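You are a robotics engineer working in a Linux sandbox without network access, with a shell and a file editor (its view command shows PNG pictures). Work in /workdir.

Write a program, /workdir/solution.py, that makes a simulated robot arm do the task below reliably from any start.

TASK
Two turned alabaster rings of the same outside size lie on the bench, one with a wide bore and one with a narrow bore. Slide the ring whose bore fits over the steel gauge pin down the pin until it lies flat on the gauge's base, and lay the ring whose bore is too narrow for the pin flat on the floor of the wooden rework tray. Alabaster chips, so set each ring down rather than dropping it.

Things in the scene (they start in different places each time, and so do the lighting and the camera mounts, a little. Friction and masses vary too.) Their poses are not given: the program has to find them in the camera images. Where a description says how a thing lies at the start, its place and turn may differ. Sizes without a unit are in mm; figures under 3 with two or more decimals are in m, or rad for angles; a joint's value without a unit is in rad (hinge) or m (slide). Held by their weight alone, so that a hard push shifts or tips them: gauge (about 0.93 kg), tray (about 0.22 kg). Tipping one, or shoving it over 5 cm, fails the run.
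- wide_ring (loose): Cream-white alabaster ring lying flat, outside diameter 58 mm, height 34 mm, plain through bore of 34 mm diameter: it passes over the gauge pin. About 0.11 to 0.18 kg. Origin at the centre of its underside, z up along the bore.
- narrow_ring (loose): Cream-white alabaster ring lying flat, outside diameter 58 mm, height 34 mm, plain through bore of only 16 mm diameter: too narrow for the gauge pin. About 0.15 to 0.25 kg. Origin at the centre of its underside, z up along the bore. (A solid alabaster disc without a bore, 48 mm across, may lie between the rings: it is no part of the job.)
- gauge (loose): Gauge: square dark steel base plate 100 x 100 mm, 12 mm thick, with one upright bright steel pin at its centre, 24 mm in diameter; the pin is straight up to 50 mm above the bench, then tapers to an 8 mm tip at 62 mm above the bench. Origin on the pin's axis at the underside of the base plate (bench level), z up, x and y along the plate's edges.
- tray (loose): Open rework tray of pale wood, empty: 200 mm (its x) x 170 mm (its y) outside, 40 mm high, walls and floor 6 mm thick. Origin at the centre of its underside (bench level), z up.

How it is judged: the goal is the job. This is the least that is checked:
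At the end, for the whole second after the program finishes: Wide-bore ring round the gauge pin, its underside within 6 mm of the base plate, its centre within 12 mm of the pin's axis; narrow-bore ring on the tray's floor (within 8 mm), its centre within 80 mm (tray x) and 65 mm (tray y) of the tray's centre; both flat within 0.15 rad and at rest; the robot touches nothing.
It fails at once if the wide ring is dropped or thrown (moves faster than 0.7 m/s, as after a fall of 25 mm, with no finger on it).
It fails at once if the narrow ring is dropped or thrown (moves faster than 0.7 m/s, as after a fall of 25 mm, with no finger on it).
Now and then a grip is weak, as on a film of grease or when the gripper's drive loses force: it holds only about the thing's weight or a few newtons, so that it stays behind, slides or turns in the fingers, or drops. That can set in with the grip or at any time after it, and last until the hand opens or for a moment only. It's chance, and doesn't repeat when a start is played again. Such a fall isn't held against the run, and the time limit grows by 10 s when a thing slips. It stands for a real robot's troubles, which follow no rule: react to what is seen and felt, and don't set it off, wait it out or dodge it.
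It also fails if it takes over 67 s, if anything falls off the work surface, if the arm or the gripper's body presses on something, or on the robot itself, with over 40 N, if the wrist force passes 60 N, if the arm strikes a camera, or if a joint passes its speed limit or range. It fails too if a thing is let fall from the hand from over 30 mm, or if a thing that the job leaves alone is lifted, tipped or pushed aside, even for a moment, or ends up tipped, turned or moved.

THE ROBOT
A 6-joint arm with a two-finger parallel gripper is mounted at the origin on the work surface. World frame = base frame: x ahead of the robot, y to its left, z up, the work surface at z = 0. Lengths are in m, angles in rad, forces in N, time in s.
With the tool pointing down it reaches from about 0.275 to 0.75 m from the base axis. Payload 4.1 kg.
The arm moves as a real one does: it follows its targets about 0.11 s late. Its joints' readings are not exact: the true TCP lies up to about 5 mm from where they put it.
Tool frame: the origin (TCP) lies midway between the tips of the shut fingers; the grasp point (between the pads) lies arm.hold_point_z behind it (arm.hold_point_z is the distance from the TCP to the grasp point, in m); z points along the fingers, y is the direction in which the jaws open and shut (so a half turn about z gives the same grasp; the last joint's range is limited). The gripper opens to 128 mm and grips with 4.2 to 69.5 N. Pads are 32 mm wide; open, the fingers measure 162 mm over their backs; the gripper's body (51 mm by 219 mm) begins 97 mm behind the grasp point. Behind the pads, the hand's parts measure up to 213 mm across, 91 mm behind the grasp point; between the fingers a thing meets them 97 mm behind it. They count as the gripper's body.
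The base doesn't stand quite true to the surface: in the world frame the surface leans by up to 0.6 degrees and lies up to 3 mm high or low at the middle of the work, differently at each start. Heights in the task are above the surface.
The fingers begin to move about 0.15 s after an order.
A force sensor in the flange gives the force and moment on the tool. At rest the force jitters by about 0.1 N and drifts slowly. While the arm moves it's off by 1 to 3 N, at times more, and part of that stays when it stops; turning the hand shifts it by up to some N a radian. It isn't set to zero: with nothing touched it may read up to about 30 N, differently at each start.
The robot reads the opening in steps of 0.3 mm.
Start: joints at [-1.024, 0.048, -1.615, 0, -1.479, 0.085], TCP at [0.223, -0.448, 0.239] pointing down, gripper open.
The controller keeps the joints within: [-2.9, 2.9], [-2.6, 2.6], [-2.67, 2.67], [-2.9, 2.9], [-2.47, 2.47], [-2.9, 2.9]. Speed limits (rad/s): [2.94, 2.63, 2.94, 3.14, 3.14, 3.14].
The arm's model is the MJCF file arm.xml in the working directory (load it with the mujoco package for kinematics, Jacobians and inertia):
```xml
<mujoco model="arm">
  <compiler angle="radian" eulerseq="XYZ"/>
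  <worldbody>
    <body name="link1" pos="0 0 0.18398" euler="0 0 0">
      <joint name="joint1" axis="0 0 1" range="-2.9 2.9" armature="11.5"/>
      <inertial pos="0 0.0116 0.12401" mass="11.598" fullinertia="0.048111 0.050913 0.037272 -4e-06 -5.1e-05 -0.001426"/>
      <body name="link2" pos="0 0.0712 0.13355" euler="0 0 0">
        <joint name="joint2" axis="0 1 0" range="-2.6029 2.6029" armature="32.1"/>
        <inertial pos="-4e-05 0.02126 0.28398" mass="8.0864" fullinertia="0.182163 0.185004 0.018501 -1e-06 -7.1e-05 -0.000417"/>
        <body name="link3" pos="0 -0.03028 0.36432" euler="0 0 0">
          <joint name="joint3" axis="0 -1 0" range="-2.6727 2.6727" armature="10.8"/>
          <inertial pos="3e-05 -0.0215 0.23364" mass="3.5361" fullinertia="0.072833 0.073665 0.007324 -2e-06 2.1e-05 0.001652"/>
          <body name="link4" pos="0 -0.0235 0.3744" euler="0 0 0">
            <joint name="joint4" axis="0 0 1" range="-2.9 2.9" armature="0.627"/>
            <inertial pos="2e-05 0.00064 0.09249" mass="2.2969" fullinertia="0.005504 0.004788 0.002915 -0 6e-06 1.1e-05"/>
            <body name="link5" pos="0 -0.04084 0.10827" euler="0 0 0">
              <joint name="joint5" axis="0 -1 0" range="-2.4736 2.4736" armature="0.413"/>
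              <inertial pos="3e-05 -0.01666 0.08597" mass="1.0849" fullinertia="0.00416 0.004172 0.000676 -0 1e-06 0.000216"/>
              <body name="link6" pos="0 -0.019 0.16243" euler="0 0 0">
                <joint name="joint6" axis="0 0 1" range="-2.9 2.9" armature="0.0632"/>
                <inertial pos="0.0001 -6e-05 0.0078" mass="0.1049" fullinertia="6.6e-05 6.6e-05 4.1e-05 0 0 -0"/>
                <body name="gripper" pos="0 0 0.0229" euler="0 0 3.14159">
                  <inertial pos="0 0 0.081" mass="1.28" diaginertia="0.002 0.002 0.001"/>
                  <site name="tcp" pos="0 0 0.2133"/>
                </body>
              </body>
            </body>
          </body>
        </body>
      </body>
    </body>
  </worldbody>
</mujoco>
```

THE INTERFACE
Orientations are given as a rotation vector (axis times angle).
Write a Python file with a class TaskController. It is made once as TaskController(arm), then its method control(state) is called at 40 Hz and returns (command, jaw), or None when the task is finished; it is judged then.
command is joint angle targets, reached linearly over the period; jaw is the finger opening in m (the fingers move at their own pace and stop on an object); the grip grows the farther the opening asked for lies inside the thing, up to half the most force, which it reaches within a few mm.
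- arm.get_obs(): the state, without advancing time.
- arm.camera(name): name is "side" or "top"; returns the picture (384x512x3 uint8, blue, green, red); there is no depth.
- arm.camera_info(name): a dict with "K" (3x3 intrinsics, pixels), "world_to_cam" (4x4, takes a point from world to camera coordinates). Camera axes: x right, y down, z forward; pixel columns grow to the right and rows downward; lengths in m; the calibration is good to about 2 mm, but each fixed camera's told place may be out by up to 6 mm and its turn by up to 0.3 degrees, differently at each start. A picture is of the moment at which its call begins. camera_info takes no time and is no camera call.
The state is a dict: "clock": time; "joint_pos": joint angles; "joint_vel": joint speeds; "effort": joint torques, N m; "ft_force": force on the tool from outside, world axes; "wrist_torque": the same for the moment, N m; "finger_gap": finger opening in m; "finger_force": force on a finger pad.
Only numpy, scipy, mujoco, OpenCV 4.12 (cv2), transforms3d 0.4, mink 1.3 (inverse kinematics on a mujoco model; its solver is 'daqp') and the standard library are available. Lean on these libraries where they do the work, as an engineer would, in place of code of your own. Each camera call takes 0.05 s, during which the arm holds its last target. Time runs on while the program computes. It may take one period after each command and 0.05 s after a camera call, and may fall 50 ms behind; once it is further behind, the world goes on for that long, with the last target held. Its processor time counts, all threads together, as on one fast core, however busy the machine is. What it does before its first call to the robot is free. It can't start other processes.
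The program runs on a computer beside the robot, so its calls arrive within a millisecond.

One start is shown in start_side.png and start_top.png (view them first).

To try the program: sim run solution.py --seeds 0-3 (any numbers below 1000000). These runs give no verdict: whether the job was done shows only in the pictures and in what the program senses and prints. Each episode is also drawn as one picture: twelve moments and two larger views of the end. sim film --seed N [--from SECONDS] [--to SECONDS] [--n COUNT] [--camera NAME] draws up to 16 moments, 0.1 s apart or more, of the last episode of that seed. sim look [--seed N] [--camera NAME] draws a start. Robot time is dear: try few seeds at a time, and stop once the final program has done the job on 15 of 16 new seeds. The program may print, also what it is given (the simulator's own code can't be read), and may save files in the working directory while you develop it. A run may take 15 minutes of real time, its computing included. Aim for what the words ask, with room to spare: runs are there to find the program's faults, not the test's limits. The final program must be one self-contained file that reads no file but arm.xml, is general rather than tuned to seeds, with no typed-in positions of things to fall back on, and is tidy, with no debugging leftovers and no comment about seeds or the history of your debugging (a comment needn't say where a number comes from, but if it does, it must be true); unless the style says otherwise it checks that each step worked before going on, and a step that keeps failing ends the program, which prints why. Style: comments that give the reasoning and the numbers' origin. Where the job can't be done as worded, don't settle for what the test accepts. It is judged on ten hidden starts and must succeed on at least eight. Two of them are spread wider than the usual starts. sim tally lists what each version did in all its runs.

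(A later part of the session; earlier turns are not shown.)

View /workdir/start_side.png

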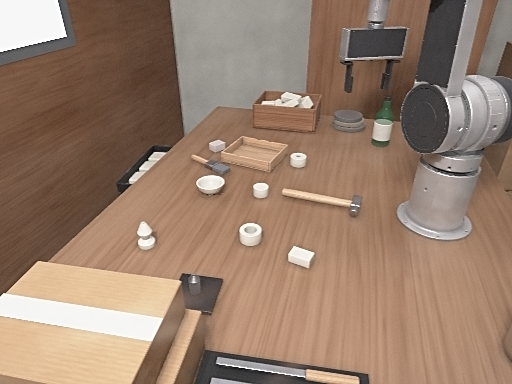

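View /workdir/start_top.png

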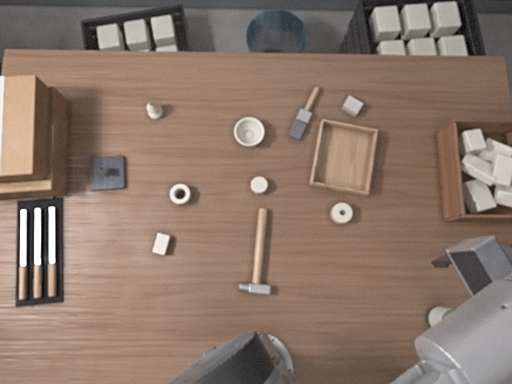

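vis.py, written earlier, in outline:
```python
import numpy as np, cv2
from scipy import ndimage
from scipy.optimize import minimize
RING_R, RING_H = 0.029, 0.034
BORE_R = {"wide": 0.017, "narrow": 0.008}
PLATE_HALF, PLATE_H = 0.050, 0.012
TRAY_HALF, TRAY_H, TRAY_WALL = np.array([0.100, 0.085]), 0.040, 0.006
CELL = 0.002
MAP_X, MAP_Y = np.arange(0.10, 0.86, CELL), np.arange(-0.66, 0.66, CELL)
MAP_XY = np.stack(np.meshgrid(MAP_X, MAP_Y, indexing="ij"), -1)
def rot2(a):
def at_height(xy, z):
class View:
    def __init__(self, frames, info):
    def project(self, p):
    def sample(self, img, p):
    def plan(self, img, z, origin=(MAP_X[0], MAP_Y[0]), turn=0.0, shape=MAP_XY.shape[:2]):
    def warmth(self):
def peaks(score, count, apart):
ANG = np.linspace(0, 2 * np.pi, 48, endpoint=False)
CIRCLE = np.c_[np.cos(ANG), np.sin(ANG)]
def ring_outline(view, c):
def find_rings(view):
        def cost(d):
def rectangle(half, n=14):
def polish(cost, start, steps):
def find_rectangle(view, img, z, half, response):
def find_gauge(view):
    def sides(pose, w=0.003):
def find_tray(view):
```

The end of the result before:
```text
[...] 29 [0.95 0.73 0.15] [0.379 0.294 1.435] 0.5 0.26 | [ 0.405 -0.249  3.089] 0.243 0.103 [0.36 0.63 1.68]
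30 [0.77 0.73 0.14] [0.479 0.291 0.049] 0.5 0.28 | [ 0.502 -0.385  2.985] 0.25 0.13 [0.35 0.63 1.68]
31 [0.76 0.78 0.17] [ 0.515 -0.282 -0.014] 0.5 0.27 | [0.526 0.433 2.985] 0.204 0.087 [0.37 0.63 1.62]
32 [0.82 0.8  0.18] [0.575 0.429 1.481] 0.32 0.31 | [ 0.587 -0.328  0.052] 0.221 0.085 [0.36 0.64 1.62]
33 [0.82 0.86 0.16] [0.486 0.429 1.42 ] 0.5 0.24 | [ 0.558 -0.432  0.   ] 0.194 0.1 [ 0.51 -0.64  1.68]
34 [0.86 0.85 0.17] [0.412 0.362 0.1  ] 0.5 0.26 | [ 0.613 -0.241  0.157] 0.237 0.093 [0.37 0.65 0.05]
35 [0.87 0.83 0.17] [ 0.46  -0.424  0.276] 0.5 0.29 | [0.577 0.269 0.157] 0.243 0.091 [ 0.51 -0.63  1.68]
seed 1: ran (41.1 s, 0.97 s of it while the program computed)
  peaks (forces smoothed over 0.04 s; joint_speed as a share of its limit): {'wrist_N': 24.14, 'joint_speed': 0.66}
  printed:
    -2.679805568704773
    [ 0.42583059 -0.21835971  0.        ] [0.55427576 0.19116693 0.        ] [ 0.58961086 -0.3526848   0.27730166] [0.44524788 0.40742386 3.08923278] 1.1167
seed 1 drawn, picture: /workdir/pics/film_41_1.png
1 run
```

View /workdir/pics/film_41_1.png

```bash
cd /workdir; python -c "import matplotlib; print(matplotlib.__version__)"; cat > an.py <<'E'
import pickle,numpy as np,cv2
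from vis import *
log,pics=pickle.load(open('exp.pkl','rb'))
np.set_printoptions(precision=1,suppress=True,linewidth=200)
for i,l in enumerate(log):
    k=3 if l['tag'] in('wset','wclose','wdown') else 8
    if i%k==0: print(f"{l['clock']:.2f}",l['tag'],l['cmd']*1e3,(l['tcp']-l['cmd'])*1e3,l['ft_force'],l['wrist_torque']*1e3,round(l['finger_gap']*1e3,1),round(l['finger_force'],1))
rows=[]
for c in('top','side'):
  for w in 'wn':
    r=[]
    for t in('close','lift','carry','set'):
        f,i,p,y=pics[w+t+c]; v=View(f,i); u=v.project(p)
        r.append(cv2.resize(cv2.getRectSubPix(v.bgr,(90,90),tuple(u)),None,fx=4,fy=4,interpolation=cv2.INTER_CUBIC))
    rows.append(np.hstack(r))
cv2.imwrite('z.png',np.vstack(rows))
E
python an.py
```

View /workdir/z.png

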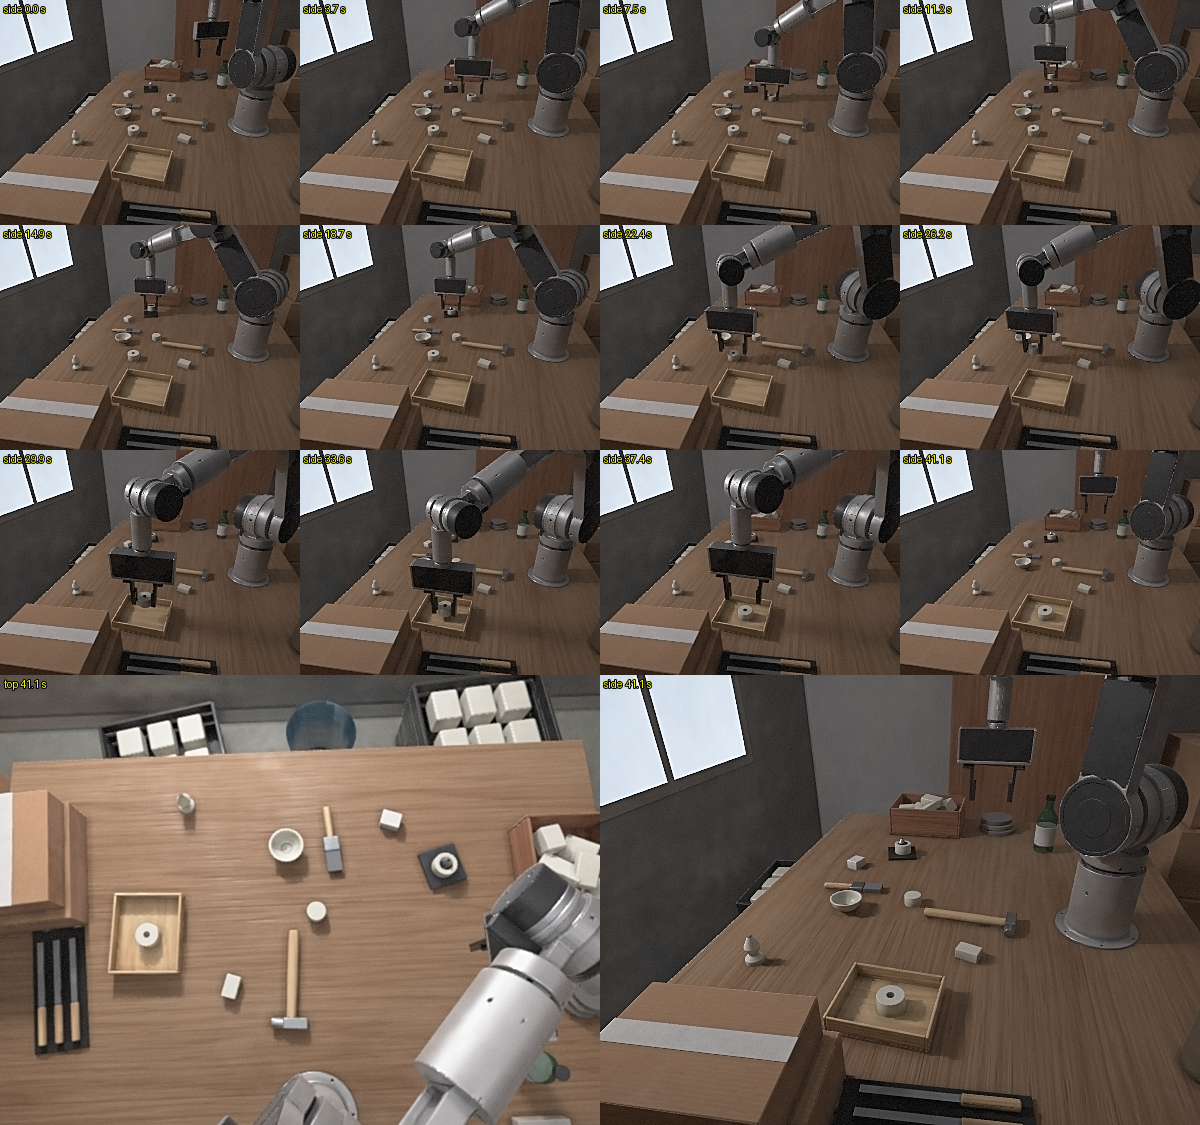

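```text
0.00 wgo [ 222.5 -447.2  238. ] [-0. -0.  0.] [ 0.7 -6.  -2.5] [15.8  7.5 -4.4] 128.5 0.0
1.32 wgo [ 224.9 -444.4  236.4] [-2.5 -2.3  1.2] [ 0.4 -6.  -1.5] [-1.7 20.  -9.3] 123.9 0.0
1.52 wgo [ 236.3 -431.6  229.3] [-8.5 -9.9  5.3] [ 0.4 -6.9 -1.8] [-42.5  32.5   9.3] 100.9 0.0
1.72 wgo [ 259.1 -406.   214.9] [-15.6 -17.8   9.7] [-0.7 -6.8 -2.6] [-28.2  39.2   3.1] 100.1 0.0
1.92 wgo [ 291.5 -369.5  194.6] [-21.4 -24.1  13.6] [ 0.3 -6.2 -0.8] [-21.6  25.7  -3.3] 100.1 0.0
2.12 wgo [ 328.9 -327.4  171. ] [-24.2 -26.7  15.4] [-0.8 -5.7 -3.2] [ 0.5 14.  -3. ] 100.1 0.0
2.32 wgo [ 365.6 -286.1  147.9] [-23.  -25.1  15.1] [ 1.5 -5.5 -1.6] [23.1 -5.6 -5.1] 100.1 0.0
2.52 wgo [ 396.  -252.   128.8] [-18.3 -19.6  12.2] [-0.3 -5.5 -0.3] [ 26.1 -36.5   9.3] 100.1 0.0
2.72 wgo [ 415.9 -229.5  116.2] [-11.6 -11.5   7.3] [ 0.4 -7.1 -2. ] [ 49.9 -64.3  10.7] 100.1 0.0
2.92 wgo [ 424.6 -219.7  110.7] [-5.3 -3.2  1.9] [-1.  -6.5 -3.2] [ 58.2 -42.9   9.2] 100.1 0.0
3.12 wgo [ 425.8 -218.4  110. ] [-0.6  0.1  0.1] [-0.2 -6.1 -2.5] [ 27.9 -28.    9.2] 100.1 0.0
3.32 wgo [ 425.8 -218.4   98.4] [ 1.2 -0.5 11.3] [-1.3 -6.1 -1.8] [ 8.7 -3.4 12.3] 100.1 0.0
3.52 wgo [ 425.8 -218.4   68.3] [ 1.8 -0.8 21.6] [-2.5 -6.1 -1.4] [  3.  -24.8  19.5] 100.1 0.0
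3.72 wgo [ 425.8 -218.4   50.6] [-2.5  0.9  6. ] [-0.5 -6.1 -3.5] [11.5 -5.1 19.2] 100.1 0.0
3.92 wgo [ 425.8 -218.4   50. ] [-1.6  0.6 -1.9] [-1.3 -5.8 -3. ] [ 1.9 -7.7 20.9] 100.1 0.0
4.12 wdown [ 425.8 -218.4   50. ] [ 1.  -0.5  1.4] [-0.3 -5.9 -2.7] [ 21.9 -22.8  11.2] 100.1 0.0
4.19 wdown [ 425.8 -218.4   50. ] [ 1.  -0.5  1.5] [-0.8 -6.  -3.1] [ 31.7 -12.6  18.5] 100.1 0.0
4.27 wdown [ 425.8 -218.4   50. ] [ 1.  -0.5  1.4] [-0.6 -6.  -2.9] [ 25.4 -16.4  13.2] 100.1 0.0
4.34 wdown [ 425.8 -218.4   48.5] [ 0.9 -0.4  2.7] [-0.9 -5.9 -3.1] [ 22.6 -10.2  11.1] 100.1 0.0
4.42 wdown [ 425.8 -218.4   46.2] [ 1.  -0.5  4.4] [-0.9 -6.3 -2.5] [21.1 -3.5 10.8] 100.1 0.0
4.49 wdown [ 425.8 -218.4   44. ] [ 1.2 -0.5  5. ] [-0.4 -6.1 -2.1] [  6.9 -23.2  25.4] 100.1 0.0
4.57 wdown [ 425.8 -218.4   41.7] [ 0.7 -0.3  4.5] [ 0.2 -6.1 -2.3] [  8.9 -15.8  27.9] 100.1 0.0
4.64 wdown [ 425.8 -218.4   39.5] [-0.  -0.1  3.7] [-0.  -6.7 -1.8] [ 7.8 -0.3 19. ] 100.1 0.0
4.72 wdown [ 425.8 -218.4   37.2] [-0.4  0.1  3.2] [-0.4 -6.2 -2.6] [ 9.3 -1.2 17.9] 100.1 0.0
4.79 wdown [ 425.8 -218.4   35. ] [-0.4  0.1  3.2] [-0.7 -6.1 -1.9] [ 0.1 -7.9 22.7] 100.1 0.0
4.87 wdown [ 425.8 -218.4   32.7] [-0.2  0.   3.5] [ 0.  -6.4 -2. ] [ -1.7 -11.6  18.2] 100.1 0.0
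4.94 wdown [ 425.8 -218.4   30.5] [ 0.  -0.1  3.7] [-0.2 -6.5 -2. ] [  4.5 -11.   22.1] 100.1 0.0
5.02 wdown [ 425.8 -218.4   28.2] [ 0.1 -0.1  3.8] [-0.5 -6.7 -1.5] [-0.5 -6.1 22.7] 100.1 0.0
5.09 wdown [ 425.8 -218.4   26. ] [ 0.  -0.1  3.8] [-0.9 -6.1 -1.8] [  3.7 -10.9  22.2] 100.1 0.0
5.17 wdown [ 425.8 -218.4   23.7] [-0.  -0.1  3.8] [-0.7 -6.  -1.6] [ 0.9 -7.6 18.1] 100.1 0.0
5.24 wdown [ 425.8 -218.4   21.5] [-0.  -0.1  3.7] [-0.6 -5.2 -2.7] [  5.6 -11.5  16.1] 100.1 0.0
5.32 wdown [ 425.8 -218.4   19.2] [-0.1 -0.   3.7] [-0.8 -6.1 -1.5] [ 5.7 -5.2 17.6] 100.1 0.0
5.39 wdown [ 425.8 -218.4   17. ] [-0.  -0.1  3.7] [-1.  -6.5 -2.6] [ -5.7 -12.1  21. ] 100.1 0.0
5.47 wdown [ 425.8 -218.4   14.7] [-0.  -0.1  3.7] [-0.9 -6.5 -2. ] [-0.7 -7.1 19.6] 100.1 0.0
5.54 wdown [ 425.8 -218.4   12.5] [-0.  -0.1  3.7] [ 0.4 -6.2 -1.8] [ 5.5 -9.4 31. ] 100.1 0.0
5.62 wdown [ 425.8 -218.4   10.2] [-0.  -0.1  3.7] [-1.3 -5.9 -2.4] [  5.2 -15.8  18.8] 100.1 0.0
5.69 wdown [ 425.8 -218.4    9.5] [-0.  -0.   2.2] [-0.9 -6.4 -2.4] [ 8.3 -7.1 14.3] 100.1 0.0
5.77 wdown [ 425.8 -218.4    9.5] [-0.3  0.1  0.2] [-0.7 -6.3 -2.5] [ -6.2 -17.2  26.7] 100.1 0.0
5.84 wdown [ 425.8 -218.4    9.5] [-0.7  0.3 -0.7] [-0.4 -6.7 -2.5] [10.7  4.5 22.9] 100.1 0.0
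5.92 wdown [ 425.8 -218.4    9.5] [-0.6  0.3 -0.7] [-0.9 -6.5 -2.5] [ 2.6 -4.5 19.9] 100.1 0.0
5.99 wdown [ 425.8 -218.4    9.5] [-0.5  0.2 -0.6] [-1.6 -6.5 -2.3] [  4.7 -10.6   7. ] 100.1 0.0
6.07 wdown [ 425.8 -218.4    9.5] [-0.4  0.2 -0.4] [-0.7 -6.4 -2.2] [-4.5 -8.1 20.5] 100.1 0.0
6.14 wdown [ 425.8 -218.4    9.5] [-0.3  0.1 -0.2] [-1.  -6.2 -2.4] [ 13.6 -10.8  20.2] 100.1 0.0
6.22 wclose [ 425.8 -218.4    9.5] [-0.2  0.1 -0.1] [-1.1 -6.2 -2.4] [  3.2 -16.3  10.1] 100.1 0.0
6.29 wclose [ 425.8 -218.4    9.5] [-0.2  0.1 -0.1] [-1.1 -6.1 -2.4] [ 5.6 -3.6 14.2] 100.1 0.0
6.37 wclose [ 425.8 -218.4    9.5] [-0.2  0.1 -0.1] [-1.3 -6.5 -2.6] [10.2 -9.9 10.8] 99.1 0.0
6.44 wclose [ 425.8 -218.4    9.5] [-0.2  0.1 -0.1] [-1.  -6.  -2.5] [  5.5 -10.2  12.9] 93.7 0.0
6.52 wclose [ 425.8 -218.4    9.5] [-0.1  0.  -0.1] [-1.1 -6.4 -2.4] [  7.5 -10.2  12.4] 86.8 0.0
6.59 wclose [ 425.8 -218.4    9.5] [-0. -0. -0.] [-0.7 -6.1 -2.6] [ 11.3 -14.4  16.9] 79.6 0.0
6.67 wclose [ 425.8 -218.4    9.5] [-0. -0.  0.] [-0.8 -6.2 -2. ] [ 2.7 -8.2 19.7] 72.4 0.0
6.74 wclose [ 425.8 -218.4    9.5] [-0. -0.  0.] [-0.7 -6.1 -2.3] [11.5 -9.4 22.5] 65.3 0.0
6.82 wclose [ 425.8 -218.4    9.5] [ 0.1 -0.1  0. ] [-1.3 -5.6 -1.3] [ 25.8 213.3   0.3] 58.4 30.9
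6.89 wclose [ 425.8 -218.4    9.5] [ 0.1 -0.1  0. ] [-0.8 -5.9 -2.1] [29.1 46.1  3.5] 58.1 33.9
6.97 wclose [ 425.8 -218.4    9.5] [ 0.1 -0.1  0. ] [-0.5 -5.8 -2. ] [23.9 53.8  3.9] 58.1 33.9
7.04 wclose [ 425.8 -218.4    9.5] [ 0.1 -0.1  0. ] [-0.7 -5.7 -2.2] [36.6 40.7  9.3] 58.1 33.9
7.12 wclose [ 425.8 -218.4    9.5] [ 0.1 -0.1  0. ] [-0.9 -5.7 -2.1] [30.6 45.9  7.2] 58.1 33.9
7.19 wclose [ 425.8 -218.4    9.5] [ 0.1 -0.1  0. ] [-1.  -5.7 -2. ] [32.  41.6 15.7] 58.1 33.9
7.27 wclose [ 425.8 -218.4    9.5] [ 0.1 -0.1  0. ] [-0.5 -5.7 -2.1] [27.8 43.5  7. ] 58.1 33.9
7.34 wclose [ 425.8 -218.4    9.5] [ 0.1 -0.1  0. ] [-0.6 -5.4 -2.2] [30.  47.8 12.3] 58.1 33.9
7.72 wlift [ 425.8 -218.4   13.2] [ 0.1 -0.1 -3.6] [-0.5 -5.8 -3.8] [ 28.6 -12.3  20. ] 58.1 33.9
7.92 wlift [ 425.8 -218.4   34.4] [ -1.6   0.6 -17. ] [-1.9 -7.1 -4.7] [27.5  9.  15.1] 58.1 33.9
8.12 wlift [ 425.8 -218.4   67.3] [  0.   -0.1 -20.6] [-0.4 -5.7 -4.1] [28.9 -6.2 17.6] 58.1 33.9
8.32 wlift [ 425.8 -218.4   92.9] [  1.9  -0.8 -11.7] [-1.3 -6.7 -3.8] [37.9 -7.4 30. ] 58.1 33.9
8.52 wlift [ 425.8 -218.4  100. ] [ 1.9 -0.8 -0.2] [-1.1 -6.1 -3.2] [ 33.3 -11.5  14.9] 58.1 33.9
8.72 wlift [ 425.8 -218.4  100. ] [-0.  -0.  -0.2] [-0.9 -6.3 -4.4] [34.6 -0.6 16.4] 58.1 33.9
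8.92 wlift [ 425.8 -218.4  100. ] [-0.5  0.1 -0.8] [-0.9 -6.  -3.9] [ 19.6 -13.4  17.6] 58.1 33.9
9.32 wcarry [ 425.9 -218.5  100. ] [-0.3  0.1 -0.3] [-0.8 -5.8 -4. ] [ 25.3 -10.1   9. ] 58.1 33.9
9.52 wcarry [ 430.4 -222.1  100. ] [-4.3  3.6  0. ] [-1.2 -5.6 -3.7] [60.3 36.1 13.7] 58.1 33.9
9.72 wcarry [ 445.3 -234.3  100. ] [-10.5   9.1   0.9] [-1.3 -5.8 -3.5] [68.4 44.7  5. ] 58.1 33.9
9.92 wcarry [ 470.9 -255.3  100. ] [-17.   14.1   0.2] [-1.5 -5.6 -4.4] [64.8 32.9 19.4] 58.1 33.9
10.12 wcarry [ 503.5 -282.   100. ] [-21.   17.2  -0.3] [-0.5 -6.4 -3. ] [45.4 11.2 14.2] 58.1 33.9
10.32 wcarry [ 536.8 -309.4  100. ] [-20.7  16.8  -0.9] [ 0.6 -7.8 -3.7] [ 17.5 -13.7  14.3] 58.1 33.9
10.52 wcarry [ 564.7 -332.2  100. ] [-16.3  13.2  -1.7] [ 0.2 -8.2 -4.9] [  4.3 -42.4  15.9] 58.1 33.9
10.72 wcarry [ 582.4 -346.8  100. ] [-9.2  7.3 -2.4] [-0.8 -7.3 -3.3] [-17.1 -61.8  17.8] 58.1 33.9
10.92 wcarry [ 589.1 -352.3  100. ] [-2.3  1.7 -2.8] [ 0.  -6.1 -4.2] [-16.6 -66.1  12.4] 58.1 33.9
11.12 wcarry [ 589.6 -352.7   99.6] [-0.4  0.1 -0.8] [-0.5 -6.  -4.7] [39.1 -7.7 22.7] 58.1 33.9
11.32 wcarry [ 589.6 -352.7   91.1] [ 0.1 -0.2  8.2] [-0.5 -5.3 -3.1] [ 17.5 -13.9  18.1] 58.1 33.9
11.52 wcarry [ 589.6 -352.7   85. ] [-0.4  0.1  3.2] [-0.1 -7.  -4.5] [ 25.4 -11.5  22.3] 58.1 33.9
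11.72 wcarry [ 589.6 -352.7   85. ] [-1.2  0.5 -1.7] [-0.6 -7.1 -4.2] [ 29.2 -13.8  10.3] 58.1 33.9
11.92 wcarry [ 589.6 -352.7   85. ] [-0.2 -0.  -0.3] [-0.7 -6.5 -4.2] [27.3 -9.9 22.6] 58.1 33.9
12.22 wset [ 589.6 -352.7   85. ] [-0.  -0.1  0.1] [-0.3 -6.8 -4.2] [ 26.2 -10.   18. ] 58.1 33.9
12.29 wset [ 589.6 -352.7   85. ] [-0.  -0.1  0.1] [-0.3 -6.8 -4. ] [28.9 -9.3 26.1] 58.1 33.9
12.37 wset [ 589.6 -352.7   84.6] [-0.  -0.1  0.4] [-0.5 -6.8 -4.3] [ 31.1 -13.3  28. ] 58.1 33.9
12.44 wset [ 589.6 -352.7   83.5] [ 0.  -0.1  1.6] [-0.5 -7.  -3.7] [36.7  2.5 21.4] 58.1 33.9
12.52 wset [ 589.6 -352.7   82.4] [ 0.5 -0.4  2.7] [-1.  -6.3 -2.9] [ 18.8 -15.3  17.5] 58.1 33.9
12.59 wset [ 589.6 -352.7   81.2] [ 0.9 -0.6  3.4] [-0.3 -5.5 -3.3] [ 18.4 -13.   18.2] 58.1 33.9
12.67 wset [ 589.6 -352.7   80.1] [ 0.7 -0.5  3.3] [-0.6 -6.  -2.6] [11.6  4.7 17. ] 58.1 33.9
12.74 wset [ 589.6 -352.7   79. ] [ 0.4 -0.2  2.7] [-1.2 -6.7 -2.9] [24.2 -5.3 13. ] 58.1 33.9
12.82 wset [ 589.6 -352.7   77.9] [ 0.1 -0.   2.1] [-0.3 -6.2 -4. ] [34.3 -6.1 14.3] 58.1 33.9
12.89 wset [ 589.6 -352.7   76.8] [-0.1  0.   1.8] [ 0.1 -6.3 -4.2] [31.6 -5.  25.6] 58.1 33.9
12.97 wset [ 589.6 -352.7   75.6] [-0.1  0.   1.7] [-0.3 -6.  -3.7] [29.4 -3.3 19.5] 58.1 33.9
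13.04 wset [ 589.6 -352.7   74.5] [ 0.  -0.   1.8] [-0.6 -6.5 -3.2] [20.7 -2.  28.2] 58.1 33.9
13.12 wset [ 589.6 -352.7   73.4] [ 0.  -0.   1.9] [-0.4 -6.  -3.6] [ 23.9 -12.4  14.4] 58.1 33.9
13.19 wset [ 589.6 -352.7   72.2] [ 0.1 -0.   2. ] [-1.1 -6.4 -3.7] [16.4 -2.9  5.8] 58.1 33.9
13.27 wset [ 589.6 -352.7   71.1] [ 0.  -0.   1.9] [ 0.  -5.5 -3.7] [25.8 -9.8 25.5] 58.1 33.9
13.34 wset [ 589.6 -352.7   70. ] [ 0.  -0.   1.9] [ 0.1 -6.2 -3.8] [23. -8. 21.] 58.1 33.9
13.42 wset [ 589.6 -352.7   68.9] [-0.  -0.   1.9] [-0.6 -6.6 -3.7] [16.7  2.6 26. ] 58.1 33.9
13.49 wset [ 589.6 -352.7   67.7] [-0.  -0.   1.8] [-0.7 -6.1 -3.5] [19.3 -2.2 18.3] 58.1 33.9
13.57 wset [ 589.6 -352.7   66.6] [-0.  -0.   1.8] [-0.2 -6.4 -3.5] [29.9 -6.  28.4] 58.1 33.9
13.64 wset [ 589.6 -352.7   65.5] [-0.  -0.   1.9] [-0.3 -6.4 -4.3] [26.7 -7.9 25. ] 58.1 33.9
13.72 wset [ 589.6 -352.7   64.4] [-0.  -0.   1.9] [-1.  -6.2 -4.4] [ 30.4 -12.6  23. ] 58.1 33.9
13.79 wset [ 589.6 -352.7   63.2] [-0.  -0.   1.9] [ 0.1 -6.  -4.7] [ 39.1 -12.3  25.8] 58.1 33.9
13.87 wset [ 589.6 -352.7   62.1] [-0.  -0.   1.9] [-0.1 -5.7 -4.5] [40.5 -6.3 24.9] 58.1 33.9
13.94 wset [ 589.6 -352.7   61. ] [-0.  -0.   1.9] [-0.7 -6.  -4.6] [ 43.  -11.6  13.7] 58.1 33.9
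14.02 wset [ 589.6 -352.7   59.9] [-0.  -0.   1.9] [-0.3 -6.5 -4.3] [ 23.2 -12.1  18.1] 58.1 33.9
14.09 wset [ 589.6 -352.7   58.7] [-0.  -0.   1.9] [-0.6 -5.9 -3.5] [28.1 -9.8 17.7] 58.1 33.9
14.17 wset [ 589.6 -352.7   57.6] [ 0.  -0.   1.9] [ 0.2 -6.3 -2.5] [-21.3 -90.1  24.2] 58.1 33.9
14.24 wset [ 589.6 -352.7   56.5] [ 0.3 -0.2  2. ] [ 1.1 -6.4 -1.8] [-124.7 -368.2   47. ] 58.1 33.9
14.32 wset [ 589.6 -352.7   55.4] [ 0.5 -0.3  2.2] [ 1.  -7.  -3.4] [-182.3 -534.2   37.8] 58.1 33.9
14.39 wset [ 589.6 -352.7   54.2] [ 0.6 -0.3  2.3] [ 1.5 -7.5 -3.2] [-226.1 -618.4   41.1] 58.1 33.9
14.47 wset [ 589.6 -352.7   53.1] [ 0.4 -0.2  2.1] [ 1.2 -6.4 -3.9] [-196.7 -543.8   43.7] 58.1 33.9
14.54 wset [ 589.6 -352.7   52. ] [ 0.2 -0.1  1.9] [ 1.7 -6.5 -3.4] [-192.  -540.6   46.6] 58.1 33.9
14.62 wset [ 589.6 -352.7   50.9] [ 0.1 -0.1  1.8] [ 1.8 -6.6 -3.7] [-193.8 -552.2   44.5] 58.1 33.9
14.69 wset [ 589.6 -352.7   49.7] [ 0.  -0.   1.8] [ 1.9 -7.2 -3.4] [-194.2 -551.    41.6] 58.1 33.9
14.77 wset [ 589.6 -352.7   48.6] [ 0.  -0.   1.8] [ 1.8 -7.  -3.5] [-199.7 -540.5   44.2] 58.1 33.9
14.84 wset [ 589.6 -352.7   47.5] [ 0.  -0.   1.9] [ 1.9 -6.7 -3. ] [-194.1 -544.    44.8] 58.1 33.9
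14.92 wset [ 589.6 -352.7   46.4] [ 0.  -0.   1.9] [ 1.2 -6.4 -3.2] [-207.6 -554.9   34.9] 58.1 33.9
14.99 wset [ 589.6 -352.7   45.2] [ 0.  -0.   1.9] [ 1.8 -7.4 -3. ] [-212.1 -561.4   52.4] 58.1 33.9
15.07 wset [ 589.6 -352.7   44.1] [ 0.1 -0.   1.9] [ 1.7 -7.4 -3.1] [-209.  -579.6   47.1] 58.1 33.9
15.14 wset [ 589.6 -352.7   43. ] [ 0.  -0.   1.9] [ 1.7 -8.1 -2.8] [-218.  -583.1   53.4] 58.1 33.9
15.22 wset [ 589.6 -352.7   41.9] [ 0.  -0.   1.9] [ 1.6 -7.4 -3.9] [-217.3 -594.5   51.7] 58.1 33.9
15.29 wset [ 589.6 -352.7   40.7] [ 0.  -0.   1.9] [ 1.6 -7.  -3.8] [-215.7 -601.5   44.3] 58.1 33.9
15.37 wset [ 589.6 -352.7   39.6] [ 0.  -0.   1.9] [ 2.4 -7.9 -3. ] [-225.5 -606.6   52.1] 58.1 33.9
15.44 wset [ 589.6 -352.7   38.5] [ 0.  -0.   1.9] [ 2.5 -7.6 -2.7] [-229.9 -618.9   53. ] 58.1 33.9
15.52 wset [ 589.6 -352.7   37.4] [ 0.  -0.   1.9] [ 2.1 -7.3 -3.4] [-225.4 -617.1   52.9] 58.1 33.9
15.59 wset [ 589.6 -352.7   36.2] [-0.   0.   1.9] [ 1.2 -7.4 -3.9] [-183.6 -528.5   39.8] 58.1 33.9
15.67 wset [ 589.6 -352.7   35.1] [-0.1  0.   1.8] [ 1.1 -7.2 -3.8] [-189.2 -525.7   44.8] 58.1 33.9
15.74 wset [ 589.6 -352.7   34. ] [-0.1  0.   1.8] [ 1.1 -6.5 -3.8] [-187.2 -509.8   37.3] 58.1 33.9
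15.82 wset [ 589.6 -352.7   32.9] [-0.1  0.   1.8] [ 1.2 -6.9 -4.3] [-164.3 -495.8   35.7] 58.1 33.9
15.89 wset [ 589.6 -352.7   31.7] [-0.1  0.   1.8] [ 0.7 -7.1 -4.2] [-156.8 -464.7   32.3] 58.1 33.9
15.97 wset [ 589.6 -352.7   30.6] [-0.1  0.1  1.8] [ 0.7 -7.2 -3.2] [-157.  -435.8   35.5] 58.1 33.9
16.04 wset [ 589.6 -352.7   29.5] [-0.1  0.1  1.8] [ 0.3 -7.3 -3.7] [-155.8 -409.8   31.1] 58.1 33.9
16.12 wset [ 589.6 -352.7   28.4] [-0.1  0.1  1.8] [ 0.7 -7.6 -3.7] [-141.4 -401.9   41. ] 58.1 33.9
16.19 wset [ 589.6 -352.7   27.2] [-0.1  0.1  1.8] [ 0.6 -7.2 -3.5] [-129.8 -355.9   30.4] 58.1 33.9
16.27 wset [ 589.6 -352.7   26.1] [-0.1  0.1  1.8] [ 0.4 -6.1 -3.6] [-109.4 -339.7   20.1] 58.1 33.9
16.34 wset [ 589.6 -352.7   25. ] [-0.1  0.1  1.8] [ 0.7 -7.  -3.4] [-101.8 -312.1   34.4] 58.1 33.9
16.42 wset [ 589.6 -352.7   23.9] [-0.1  0.1  1.8] [ 0.6 -7.  -3.5] [ -96.5 -289.9   37.2] 58.1 33.9
16.49 wset [ 589.6 -352.7   22.7] [-0.1  0.1  1.8] [ 0.1 -6.7 -3.6] [ -82.3 -268.7   36.7] 58.1 33.9
16.57 wset [ 589.6 -352.7   21.6] [-0.1  0.1  1.8] [-0.2 -6.7 -3.9] [ -68.5 -235.5   27. ] 58.1 33.9
16.64 wset [ 589.6 -352.7   20.5] [-0.1  0.1  1.8] [ 0.5 -6.4 -3.3] [ -61.3 -205.8   26.9] 58.1 33.9
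16.72 wset [ 589.6 -352.7   19.4] [-0.1  0.1  1.8] [-0.3 -6.4 -3.3] [ -58.8 -174.6   22.4] 58.1 33.9
16.79 wset [ 589.6 -352.7   18.6] [-0.1  0.1  1.7] [-2.1 -4.1 15.8] [330.1 324.1   1.9] 58.1 34.3
16.87 wset [ 589.6 -352.7   18.6] [-0.1  0.1  1.7] [-4.2 -2.7 17.6] [621.  841.6 -22.3] 58.1 34.5
16.94 wset [ 589.6 -352.7   18.6] [-0.   0.1  1.7] [-4.3 -3.  17.8] [529.9 806.3 -26. ] 58.1 34.5
17.02 wset [ 589.6 -352.7   18.6] [ 0.1 -0.1  1.7] [-3.9 -3.5 16.4] [455.8 793.9 -18.6] 58.1 34.4
17.09 wset [ 589.6 -352.7   18.6] [ 0.1 -0.1  1.7] [-4.1 -3.7 16.4] [468.9 802.8 -23.1] 58.1 34.4
17.17 wset [ 589.6 -352.7   18.6] [ 0.1 -0.1  1.7] [-4.2 -3.9 16.4] [465.2 804.5 -21.1] 58.1 34.4
17.24 wset [ 589.6 -352.7   18.6] [ 0.1 -0.1  1.7] [-3.8 -3.4 16.3] [466.1 800.5 -17.8] 58.1 34.4
17.52 wopen [ 589.6 -352.7   18.6] [ 0.1 -0.1  1.7] [-3.9 -3.6 16.5] [472.2 800.  -22.4] 58.1 34.4
17.72 wopen [ 589.6 -352.7   18.6] [ 0.5 -0.3  1. ] [ 0.1 -5.7 -2.2] [ -6.  -55.   12.1] 66.6 0.0
17.92 wopen [ 589.6 -352.7   18.6] [-0.4  0.2 -0.5] [-0.  -5.7 -2. ] [ 4.  -4.8 16.1] 98.3 0.0
18.12 wopen [ 589.6 -352.7   18.6] [-0.4  0.2 -0.5] [-0.1 -6.1 -1.9] [  0.2 -15.5  20.4] 100.1 0.0
18.32 wopen [ 589.6 -352.7   21.1] [-0.3  0.2 -2.9] [-0.5 -6.1 -1.9] [ 0.5 -6.6 23.1] 100.1 0.0
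18.52 wopen [ 589.6 -352.7   40.1] [ -1.9   1.  -17.1] [-0.8 -5.8 -2.9] [16.9 -6.5 20.5] 100.1 0.0
18.72 wopen [ 589.6 -352.7   72.8] [ -0.3   0.2 -21.4] [-0.6 -8.2 -3.1] [ 16.7 -25.   25.3] 100.1 0.0
18.92 wopen [ 589.6 -352.7  100.5] [  1.4  -0.7 -13. ] [-0.5 -6.6 -1.7] [ 4.4 -6.8 15.6] 100.1 0.0
19.12 wopen [ 589.6 -352.7  109.9] [ 1.3 -0.7 -2.1] [-1.  -6.7 -2.5] [ 5.2 -7.5 15.4] 100.1 0.0
19.32 ngo [ 589.5 -350.6  110. ] [ 0.2 -2.1 -0.1] [ 0.2 -6.5 -2.6] [ 12.9 -16.8  27. ] 100.1 0.0
19.52 ngo [ 588.2 -330.7  110. ] [  0.2 -16.1  -2. ] [-0.5 -7.2 -2.6] [-73.8 -26.8  22.2] 100.1 0.0
19.72 ngo [ 585.  -281.1  110. ] [  1.5 -35.1  -1.7] [-1.7 -7.9 -2. ] [-81.2 -24.5  18.1] 100.1 0.0
19.92 ngo [ 579.9 -203.   110. ] [  2.4 -52.5  -0.9] [-0.7 -8.6 -2. ] [-81.7 -19.1  15.4] 100.1 0.0
20.12 ngo [ 573.6 -106.2  110. ] [  2.5 -62.8  -0. ] [-2.4 -5.9 -2.4] [-46.5 -11.2  24.2] 100.1 0.0
20.32 ngo [567.   -5.4 110. ] [  2.3 -63.2   0.9] [-1.1 -7.5 -3.1] [10.  -7.5 23.8] 100.1 0.0
20.52 ngo [561.3  83.7 110. ] [  1.7 -53.7   1.3] [-0.1 -5.4 -0.7] [49.8 -6.1 20.3] 100.1 0.0
20.72 ngo [557.1 148.2 110. ] [  0.8 -36.4   1. ] [ 0.3 -6.5 -1.8] [92.3 -0.1 24.7] 100.1 0.0
20.92 ngo [554.8 182.4 110. ] [ -0.3 -16.6   0.3] [-1.8 -7.1 -3.3] [106.   -7.   20.5] 100.1 0.0
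21.12 ngo [554.3 191.1 110. ] [-0.6 -2.6 -0.2] [-0.7 -5.6 -2.7] [ 80.  -13.6  16.8] 100.1 0.0
21.32 ngo [554.3 191.2 105.8] [-0.2 -0.6  4.1] [-0.4 -6.6 -2.5] [15.2 -8.8 36.1] 100.1 0.0
21.52 ngo [554.3 191.2  80. ] [ 2.   0.4 21.1] [-0.7 -5.9 -1.8] [  9.9 -30.8  27.9] 100.1 0.0
21.72 ngo [554.3 191.2  54.2] [-1.3 -1.  12.9] [-0.2 -6.9 -0.8] [  2.7 -11.1  26.9] 100.1 0.0
21.92 ngo [554.3 191.2  50. ] [-2.7 -1.4 -2.9] [-1.7 -6.7 -3.1] [2.4 3.  8.8] 100.1 0.0
22.12 ngo [554.3 191.2  50. ] [0.4 0.1 0.5] [-0.2 -5.8 -2.7] [ 22.4 -27.3  20.8] 100.1 0.0
22.32 ndown [554.3 191.2  50. ] [0.9 0.4 1.5] [-0.5 -6.8 -2.5] [ 8.5 -6.4 21.7] 100.1 0.0
22.52 ndown [554.3 191.2  45.5] [1.  0.5 4.8] [-0.8 -6.8 -1.5] [  1.  -14.6  17.6] 100.1 0.0
22.72 ndown [554.3 191.2  39.5] [-0.   0.   3.7] [-0.6 -6.9 -2.4] [ 7.  -8.7 17.2] 100.1 0.0
22.92 ndown [554.3 191.2  33.5] [-0.2 -0.1  3.3] [ 0.  -5.8 -2. ] [  0.6 -12.1  23.1] 100.1 0.0
23.12 ndown [554.3 191.2  27.5] [0.1 0.1 3.8] [-0.8 -6.3 -2.7] [ -1.6 -10.5  22.3] 100.1 0.0
23.32 ndown [554.3 191.2  21.5] [ 0.  -0.   3.7] [-0.9 -6.6 -1.8] [  1.8 -14.4  18.6] 100.1 0.0
23.52 ndown [554.3 191.2  15.5] [ 0.  -0.   3.7] [-0.  -6.3 -2.6] [  3.1 -11.1  22. ] 100.1 0.0
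23.72 ndown [554.3 191.2   9.5] [ 0.  -0.   3.7] [-0.9 -6.8 -2.4] [ 1.9 -7.8 24.1] 100.1 0.0
23.92 ndown [554.3 191.2   9.5] [-0.6 -0.3 -0.8] [-0.6 -6.6 -2.9] [ 5.4 -2.3 20.7] 100.1 0.0
24.12 ndown [554.3 191.2   9.5] [-0.4 -0.2 -0.6] [-0.4 -6.4 -2.8] [ 21.  -13.5  34. ] 100.1 0.0
24.32 nclose [554.3 191.2   9.5] [-0.2 -0.1 -0.2] [-0.7 -6.5 -2.4] [  6.7 -12.7  16.8] 100.1 0.0
24.52 nclose [554.3 191.2   9.5] [-0.2 -0.1 -0.1] [-0.7 -5.8 -2.6] [11.  -9.5 15.6] 93.7 0.0
24.72 nclose [554.3 191.2   9.5] [-0. -0. -0.] [-0.6 -5.6 -2.3] [11.4 -8.2 10.6] 75.0 0.0
24.92 nclose [554.3 191.2   9.5] [0.1 0.  0. ] [-1.  -5.9 -2.1] [ 37.6 132.9  16.6] 58.4 34.8
25.12 nclose [554.3 191.2   9.5] [0.1 0.  0. ] [-0.9 -6.3 -2. ] [  9.7 106.3  15. ] 58.4 34.7
25.32 nclose [554.3 191.2   9.5] [0.1 0.  0. ] [-0.6 -6.1 -2. ] [  6.2 115.8  15.3] 58.4 34.7
25.72 nlift [554.3 191.2  10.3] [ 0.1  0.  -0.8] [-0.9 -5.8 -2.2] [  5.9 118.4  20.6] 58.4 34.7
25.92 nlift [554.3 191.2  24.3] [ -0.9  -0.4 -12.2] [-0.1 -6.1 -5.6] [36.8 -3.4 19.6] 58.4 34.7
26.12 nlift [554.3 191.2  54.7] [ -0.8  -0.4 -21.2] [-0.9 -6.9 -6.5] [ 49.5 -10.4   7.1] 58.4 34.7
26.32 nlift [554.3 191.2  85.2] [  1.4   0.6 -15.6] [ 1.  -5.2 -4.9] [ 40.4 -14.3  23.4] 58.4 34.7
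26.52 nlift [554.3 191.2  99.2] [ 2.   0.8 -3.7] [ 0.4 -6.6 -4.1] [ 36.4 -11.4  27.3] 58.4 34.7
26.72 nlift [554.3 191.2 100. ] [0.4 0.1 0.2] [-0.8 -6.1 -4.5] [23.5  6.1 21.1] 58.4 34.7
26.92 nlift [554.3 191.2 100. ] [-0.3 -0.2 -0.6] [-0.4 -6.4 -4.5] [ 36.2 -10.6  29.3] 58.4 34.7
27.12 nlift [554.3 191.2 100. ] [-0.3 -0.2 -0.6] [-0.2 -6.3 -4.5] [ 34.6 -16.3  25. ] 58.4 34.7
27.52 ncarry [553.  193.7 100. ] [ 1.1 -2.4 -0.2] [-0.4 -6.8 -4.5] [ 14.5 -22.2  20.8] 58.4 34.7
27.72 ncarry [545.9 207.7 100. ] [  5.4 -10.7   0.1] [-0.3 -6.4 -4.6] [-31.  -47.1  24. ] 58.4 34.7
27.92 ncarry [531.4 236.6 100. ] [  9.6 -19.8  -0.1] [-1.1 -7.5 -4.6] [-21.8 -42.9  26.7] 58.4 34.7
28.12 ncarry [511. 277. 100.] [ 12.7 -25.9   0.2] [ 0.8 -6.2 -4. ] [  0.7 -25.5  19.1] 58.4 34.7
28.32 ncarry [488.5 321.6 100. ] [ 13.2 -27.6   0.5] [-0.  -7.7 -4.6] [22.7 -9.3 18.4] 58.4 34.7
28.52 ncarry [468.1 362.  100. ] [ 11.4 -23.3   0.8] [ 1.1 -6.3 -2.9] [76.9 -1.8 28.2] 58.4 34.7
28.72 ncarry [453.6 390.9 100. ] [  7.  -15.1   0.5] [-0.9 -5.8 -3.9] [109.9  27.1  20.1] 58.4 34.7
28.92 ncarry [446.5 404.9 100. ] [ 3.  -6.3  0. ] [-1.2 -6.2 -4.7] [121.1   9.3  20.8] 58.4 34.7
29.12 ncarry [445.2 407.4 100. ] [ 0.3 -0.9 -0.2] [ 0.2 -5.5 -5.2] [76.7 -5.3 28.5] 58.4 34.7
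29.32 ncarry [445.2 407.4  95.2] [ 0.1 -0.5  4.6] [-0.3 -6.5 -4.6] [11.3  9.6 26. ] 58.4 34.7
29.52 ncarry [445.2 407.4  85.9] [0.7 0.2 6.6] [-0.1 -5.9 -4.9] [ 36.5 -20.1  16.2] 58.4 34.7
29.72 ncarry [445.2 407.4  85. ] [-1.1 -1.3 -1.9] [-0.6 -6.6 -4.9] [21.8 13.8 17. ] 58.4 34.7
29.92 ncarry [445.2 407.4  85. ] [-0.3 -0.3 -0.6] [-0.5 -7.  -4.4] [ 44.2 -22.8  16. ] 58.4 34.7
30.32 nset [445.2 407.4  85. ] [0.  0.  0.1] [-1.1 -6.4 -4.3] [29.6 -7.5 16.5] 58.4 34.7
30.52 nset [445.2 407.4  83.5] [0.1 0.1 1.6] [-0.9 -6.7 -4.6] [22.1  3.1 14.1] 58.4 34.7
30.72 nset [445.2 407.4  80.5] [0.7 0.8 3.3] [-0.8 -5.7 -4.2] [ 42.8 -21.2  12.9] 58.4 34.7
30.92 nset [445.2 407.4  77.5] [-0.  -0.   1.9] [ 0.3 -6.9 -5. ] [30.5 -6.3 29.3] 58.4 34.7
31.12 nset [445.2 407.4  74.5] [0.  0.  1.8] [-0.5 -6.2 -4.7] [ 36.6 -10.1  25.7] 58.4 34.7
31.32 nset [445.2 407.4  71.5] [0.  0.  1.9] [-0.9 -6.5 -4.4] [38.3 -4.7 14.1] 58.4 34.7
31.52 nset [445.2 407.4  68.5] [-0.  -0.   1.9] [-0.7 -6.4 -4.2] [31.7 -4.3 16.6] 58.4 34.7
31.72 nset [445.2 407.4  65.5] [-0.   0.   1.9] [-1.3 -6.3 -4.4] [30.  -7.2 11. ] 58.4 34.7
31.92 nset [445.2 407.4  62.5] [0.  0.  1.9] [-0.4 -5.9 -4.8] [ 49.7 -13.4  19. ] 58.4 34.7
32.12 nset [445.2 407.4  59.5] [-0.   0.   1.9] [-0.5 -6.4 -5.1] [34.8 -4.2 25.5] 58.4 34.7
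32.32 nset [445.2 407.4  56.5] [-0.   0.   1.9] [-1.1 -6.5 -4.2] [21.8 -9.2 19.3] 58.4 34.7
32.52 nset [445.2 407.4  53.5] [-0.   0.   1.9] [-0.9 -6.2 -4.1] [ 29.9 -10.6   9.9] 58.4 34.7
32.72 nset [445.2 407.4  50.5] [-0.   0.   1.9] [-1.  -6.4 -3.5] [22.1 -4.7 18.2] 58.4 34.7
32.92 nset [445.2 407.4  47.5] [-0.   0.   1.9] [-0.1 -6.4 -3.9] [33.6 -5.4 26.6] 58.4 34.7
33.12 nset [445.2 407.4  44.5] [-0.   0.   1.9] [-1.4 -6.5 -4.7] [ 30.8 -10.4  19.3] 58.4 34.7
33.32 nset [445.2 407.4  41.5] [-0.   0.   1.9] [-0.5 -6.6 -4.1] [ 29.2 -10.3  16.8] 58.4 34.7
33.52 nset [445.2 407.4  38.5] [-0.   0.   1.9] [-1.2 -6.2 -4.4] [34.2 -6.1 14.3] 58.4 34.7
33.72 nset [445.2 407.4  35.5] [0.  0.  1.9] [-0.2 -6.1 -4.2] [32.9 -4.1 19.5] 58.4 34.7
33.92 nset [445.2 407.4  32.5] [ 0.  -0.   1.9] [-1.2 -6.5 -4. ] [ 35.4 -13.2  16.5] 58.4 34.7
34.12 nset [445.2 407.4  29.5] [ 0.  -0.   1.9] [-0.8 -6.1 -4.4] [34.7 -8.4 27.3] 58.4 34.7
34.32 nset [445.2 407.4  26.5] [ 0.  -0.   1.9] [-0.9 -7.1 -4. ] [23.8 -8.6 16. ] 58.4 34.7
34.52 nset [445.2 407.4  23.5] [ 0.  -0.   1.9] [-0.1 -6.5 -3.9] [23.9 -8.3 16.7] 58.4 34.7
34.72 nset [445.2 407.4  20.5] [ 0.  -0.   1.9] [-0.7 -6.7 -4.7] [ 36.5 -12.   13.7] 58.4 34.7
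34.92 nset [445.2 407.4  17.5] [ 0.  -0.   1.9] [-0.3 -6.6 -4.2] [26.8 -5.5 25.7] 58.4 34.7
35.12 nset [445.2 407.4  14.5] [ 0.  -0.   1.9] [-0.5 -6.4 -3.7] [ 24.4 -12.6  13.7] 58.4 34.7
35.32 nset [445.2 407.4  14.5] [0.1 0.  1.7] [-5.5 -9.2 20.4] [-1006.   1084.6   -53.8] 58.4 34.8
35.52 nset [445.2 407.4  14.5] [0.1 0.  1.7] [-5.9 -9.5 20.6] [-1047.6  1132.3   -59.5] 58.4 34.8
35.92 nopen [445.2 407.4  14.5] [0.1 0.  1.7] [-5.8 -9.4 20.7] [-1053.8  1132.5   -50.9] 58.4 34.8
36.12 nopen [445.2 407.4  14.5] [0.5 0.4 0.6] [-1.4 -6.5 -2.4] [  9.2 -13.   15.3] 76.3 0.0
36.32 nopen [445.2 407.4  14.5] [ 0.  -0.1 -0.3] [-1.  -6.2 -2.2] [ 3.2 -2.2 15.2] 99.3 0.0
36.52 nopen [445.2 407.4  14.5] [ 0.  -0.1 -0.3] [-0.9 -6.1 -2.3] [  5.5 -10.7   9.7] 100.1 0.0
36.72 nopen [445.2 407.4  20. ] [-0.  -0.1 -5.8] [-0.8 -6.  -2.4] [ 25.6 -29.   16.7] 100.1 0.0
36.92 nopen [445.2 407.4  44.8] [ -1.7  -1.7 -20.4] [-1.3 -7.2 -3.7] [ 3.  -9.5 35.2] 100.1 0.0
37.12 nopen [445.2 407.4  79.7] [  0.2   0.3 -21. ] [-0.3 -6.7 -4.4] [ 21.9 -30.4  46.8] 100.1 0.0
37.32 nopen [445.2 407.4 104.5] [  1.4   1.6 -10.1] [-1.  -5.3 -2. ] [  8.1 -10.3  14.4] 100.1 0.0
37.52 nopen [445.2 407.4 110. ] [1.  1.1 0.1] [-0.1 -6.2 -1.3] [  7.1 -19.5  17.6] 100.1 0.0
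37.72 end [444.  400.9 110.9] [ 0.9  6.1 -1.4] [ 0.1 -5.3 -2.7] [ 59.6 -29.5  16.3] 100.1 0.0
37.92 end [436.8 363.6 116.4] [ 4.6 28.1 -7.2] [-0.3 -4.8 -2.7] [148.2 -41.9  23.1] 100.1 0.0
38.12 end [421.6 283.9 127.9] [  9.4  55.2 -11.2] [-3.6 -3.2 -1.5] [160.2 -49.9  17.1] 100.1 0.0
38.32 end [399.1 167.  144.9] [ 13.2  77.5 -13.9] [-2.4 -5.5 -0.9] [108.8 -29.4  20.8] 100.1 0.0
38.52 end [372.6  28.7 165. ] [ 14.7  89.2 -14.2] [ 1.5 -4.3 -3.2] [ 56.8 -11.5  19.2] 100.1 0.0
38.72 end [ 346.1 -109.6  185.1] [ 15.6  87.8 -11.2] [-1.5 -6.3 -1. ] [-13.3   3.1  24.8] 100.1 0.0
38.92 end [ 323.7 -226.5  202.1] [12.7 71.2 -7.8] [-2.4 -6.8 -3.6] [-77.3  17.6  19.7] 100.1 0.0
39.12 end [ 308.4 -306.1  213.6] [ 7.  45.1 -6.2] [-2.2 -7.1 -2.6] [-126.8   16.7   20.4] 100.1 0.0
39.32 end [ 301.2 -343.5  219.1] [ 2.  18.2 -4.4] [-2.1 -5.7 -3.6] [-132.     7.5   33.5] 100.1 0.0
39.52 end [ 300. -350.  220.] [-0.6  1.8 -1.7] [-0.5 -7.2 -2. ] [-83.5  -1.3  22.6] 100.1 0.0
Traceback (most recent call last):
  File "<string>", line 1, in <module>
    import matplotlib; print(matplotlib.__version__)
    ^^^^^^^^^^^^^^^^^
ModuleNotFoundError: No module named 'matplotlib'
[ WARN:0@1.174] global loadsave.cpp:1063 imwrite_ Unsupported depth image for selected encoder is fallbacked to CV_8U.
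```

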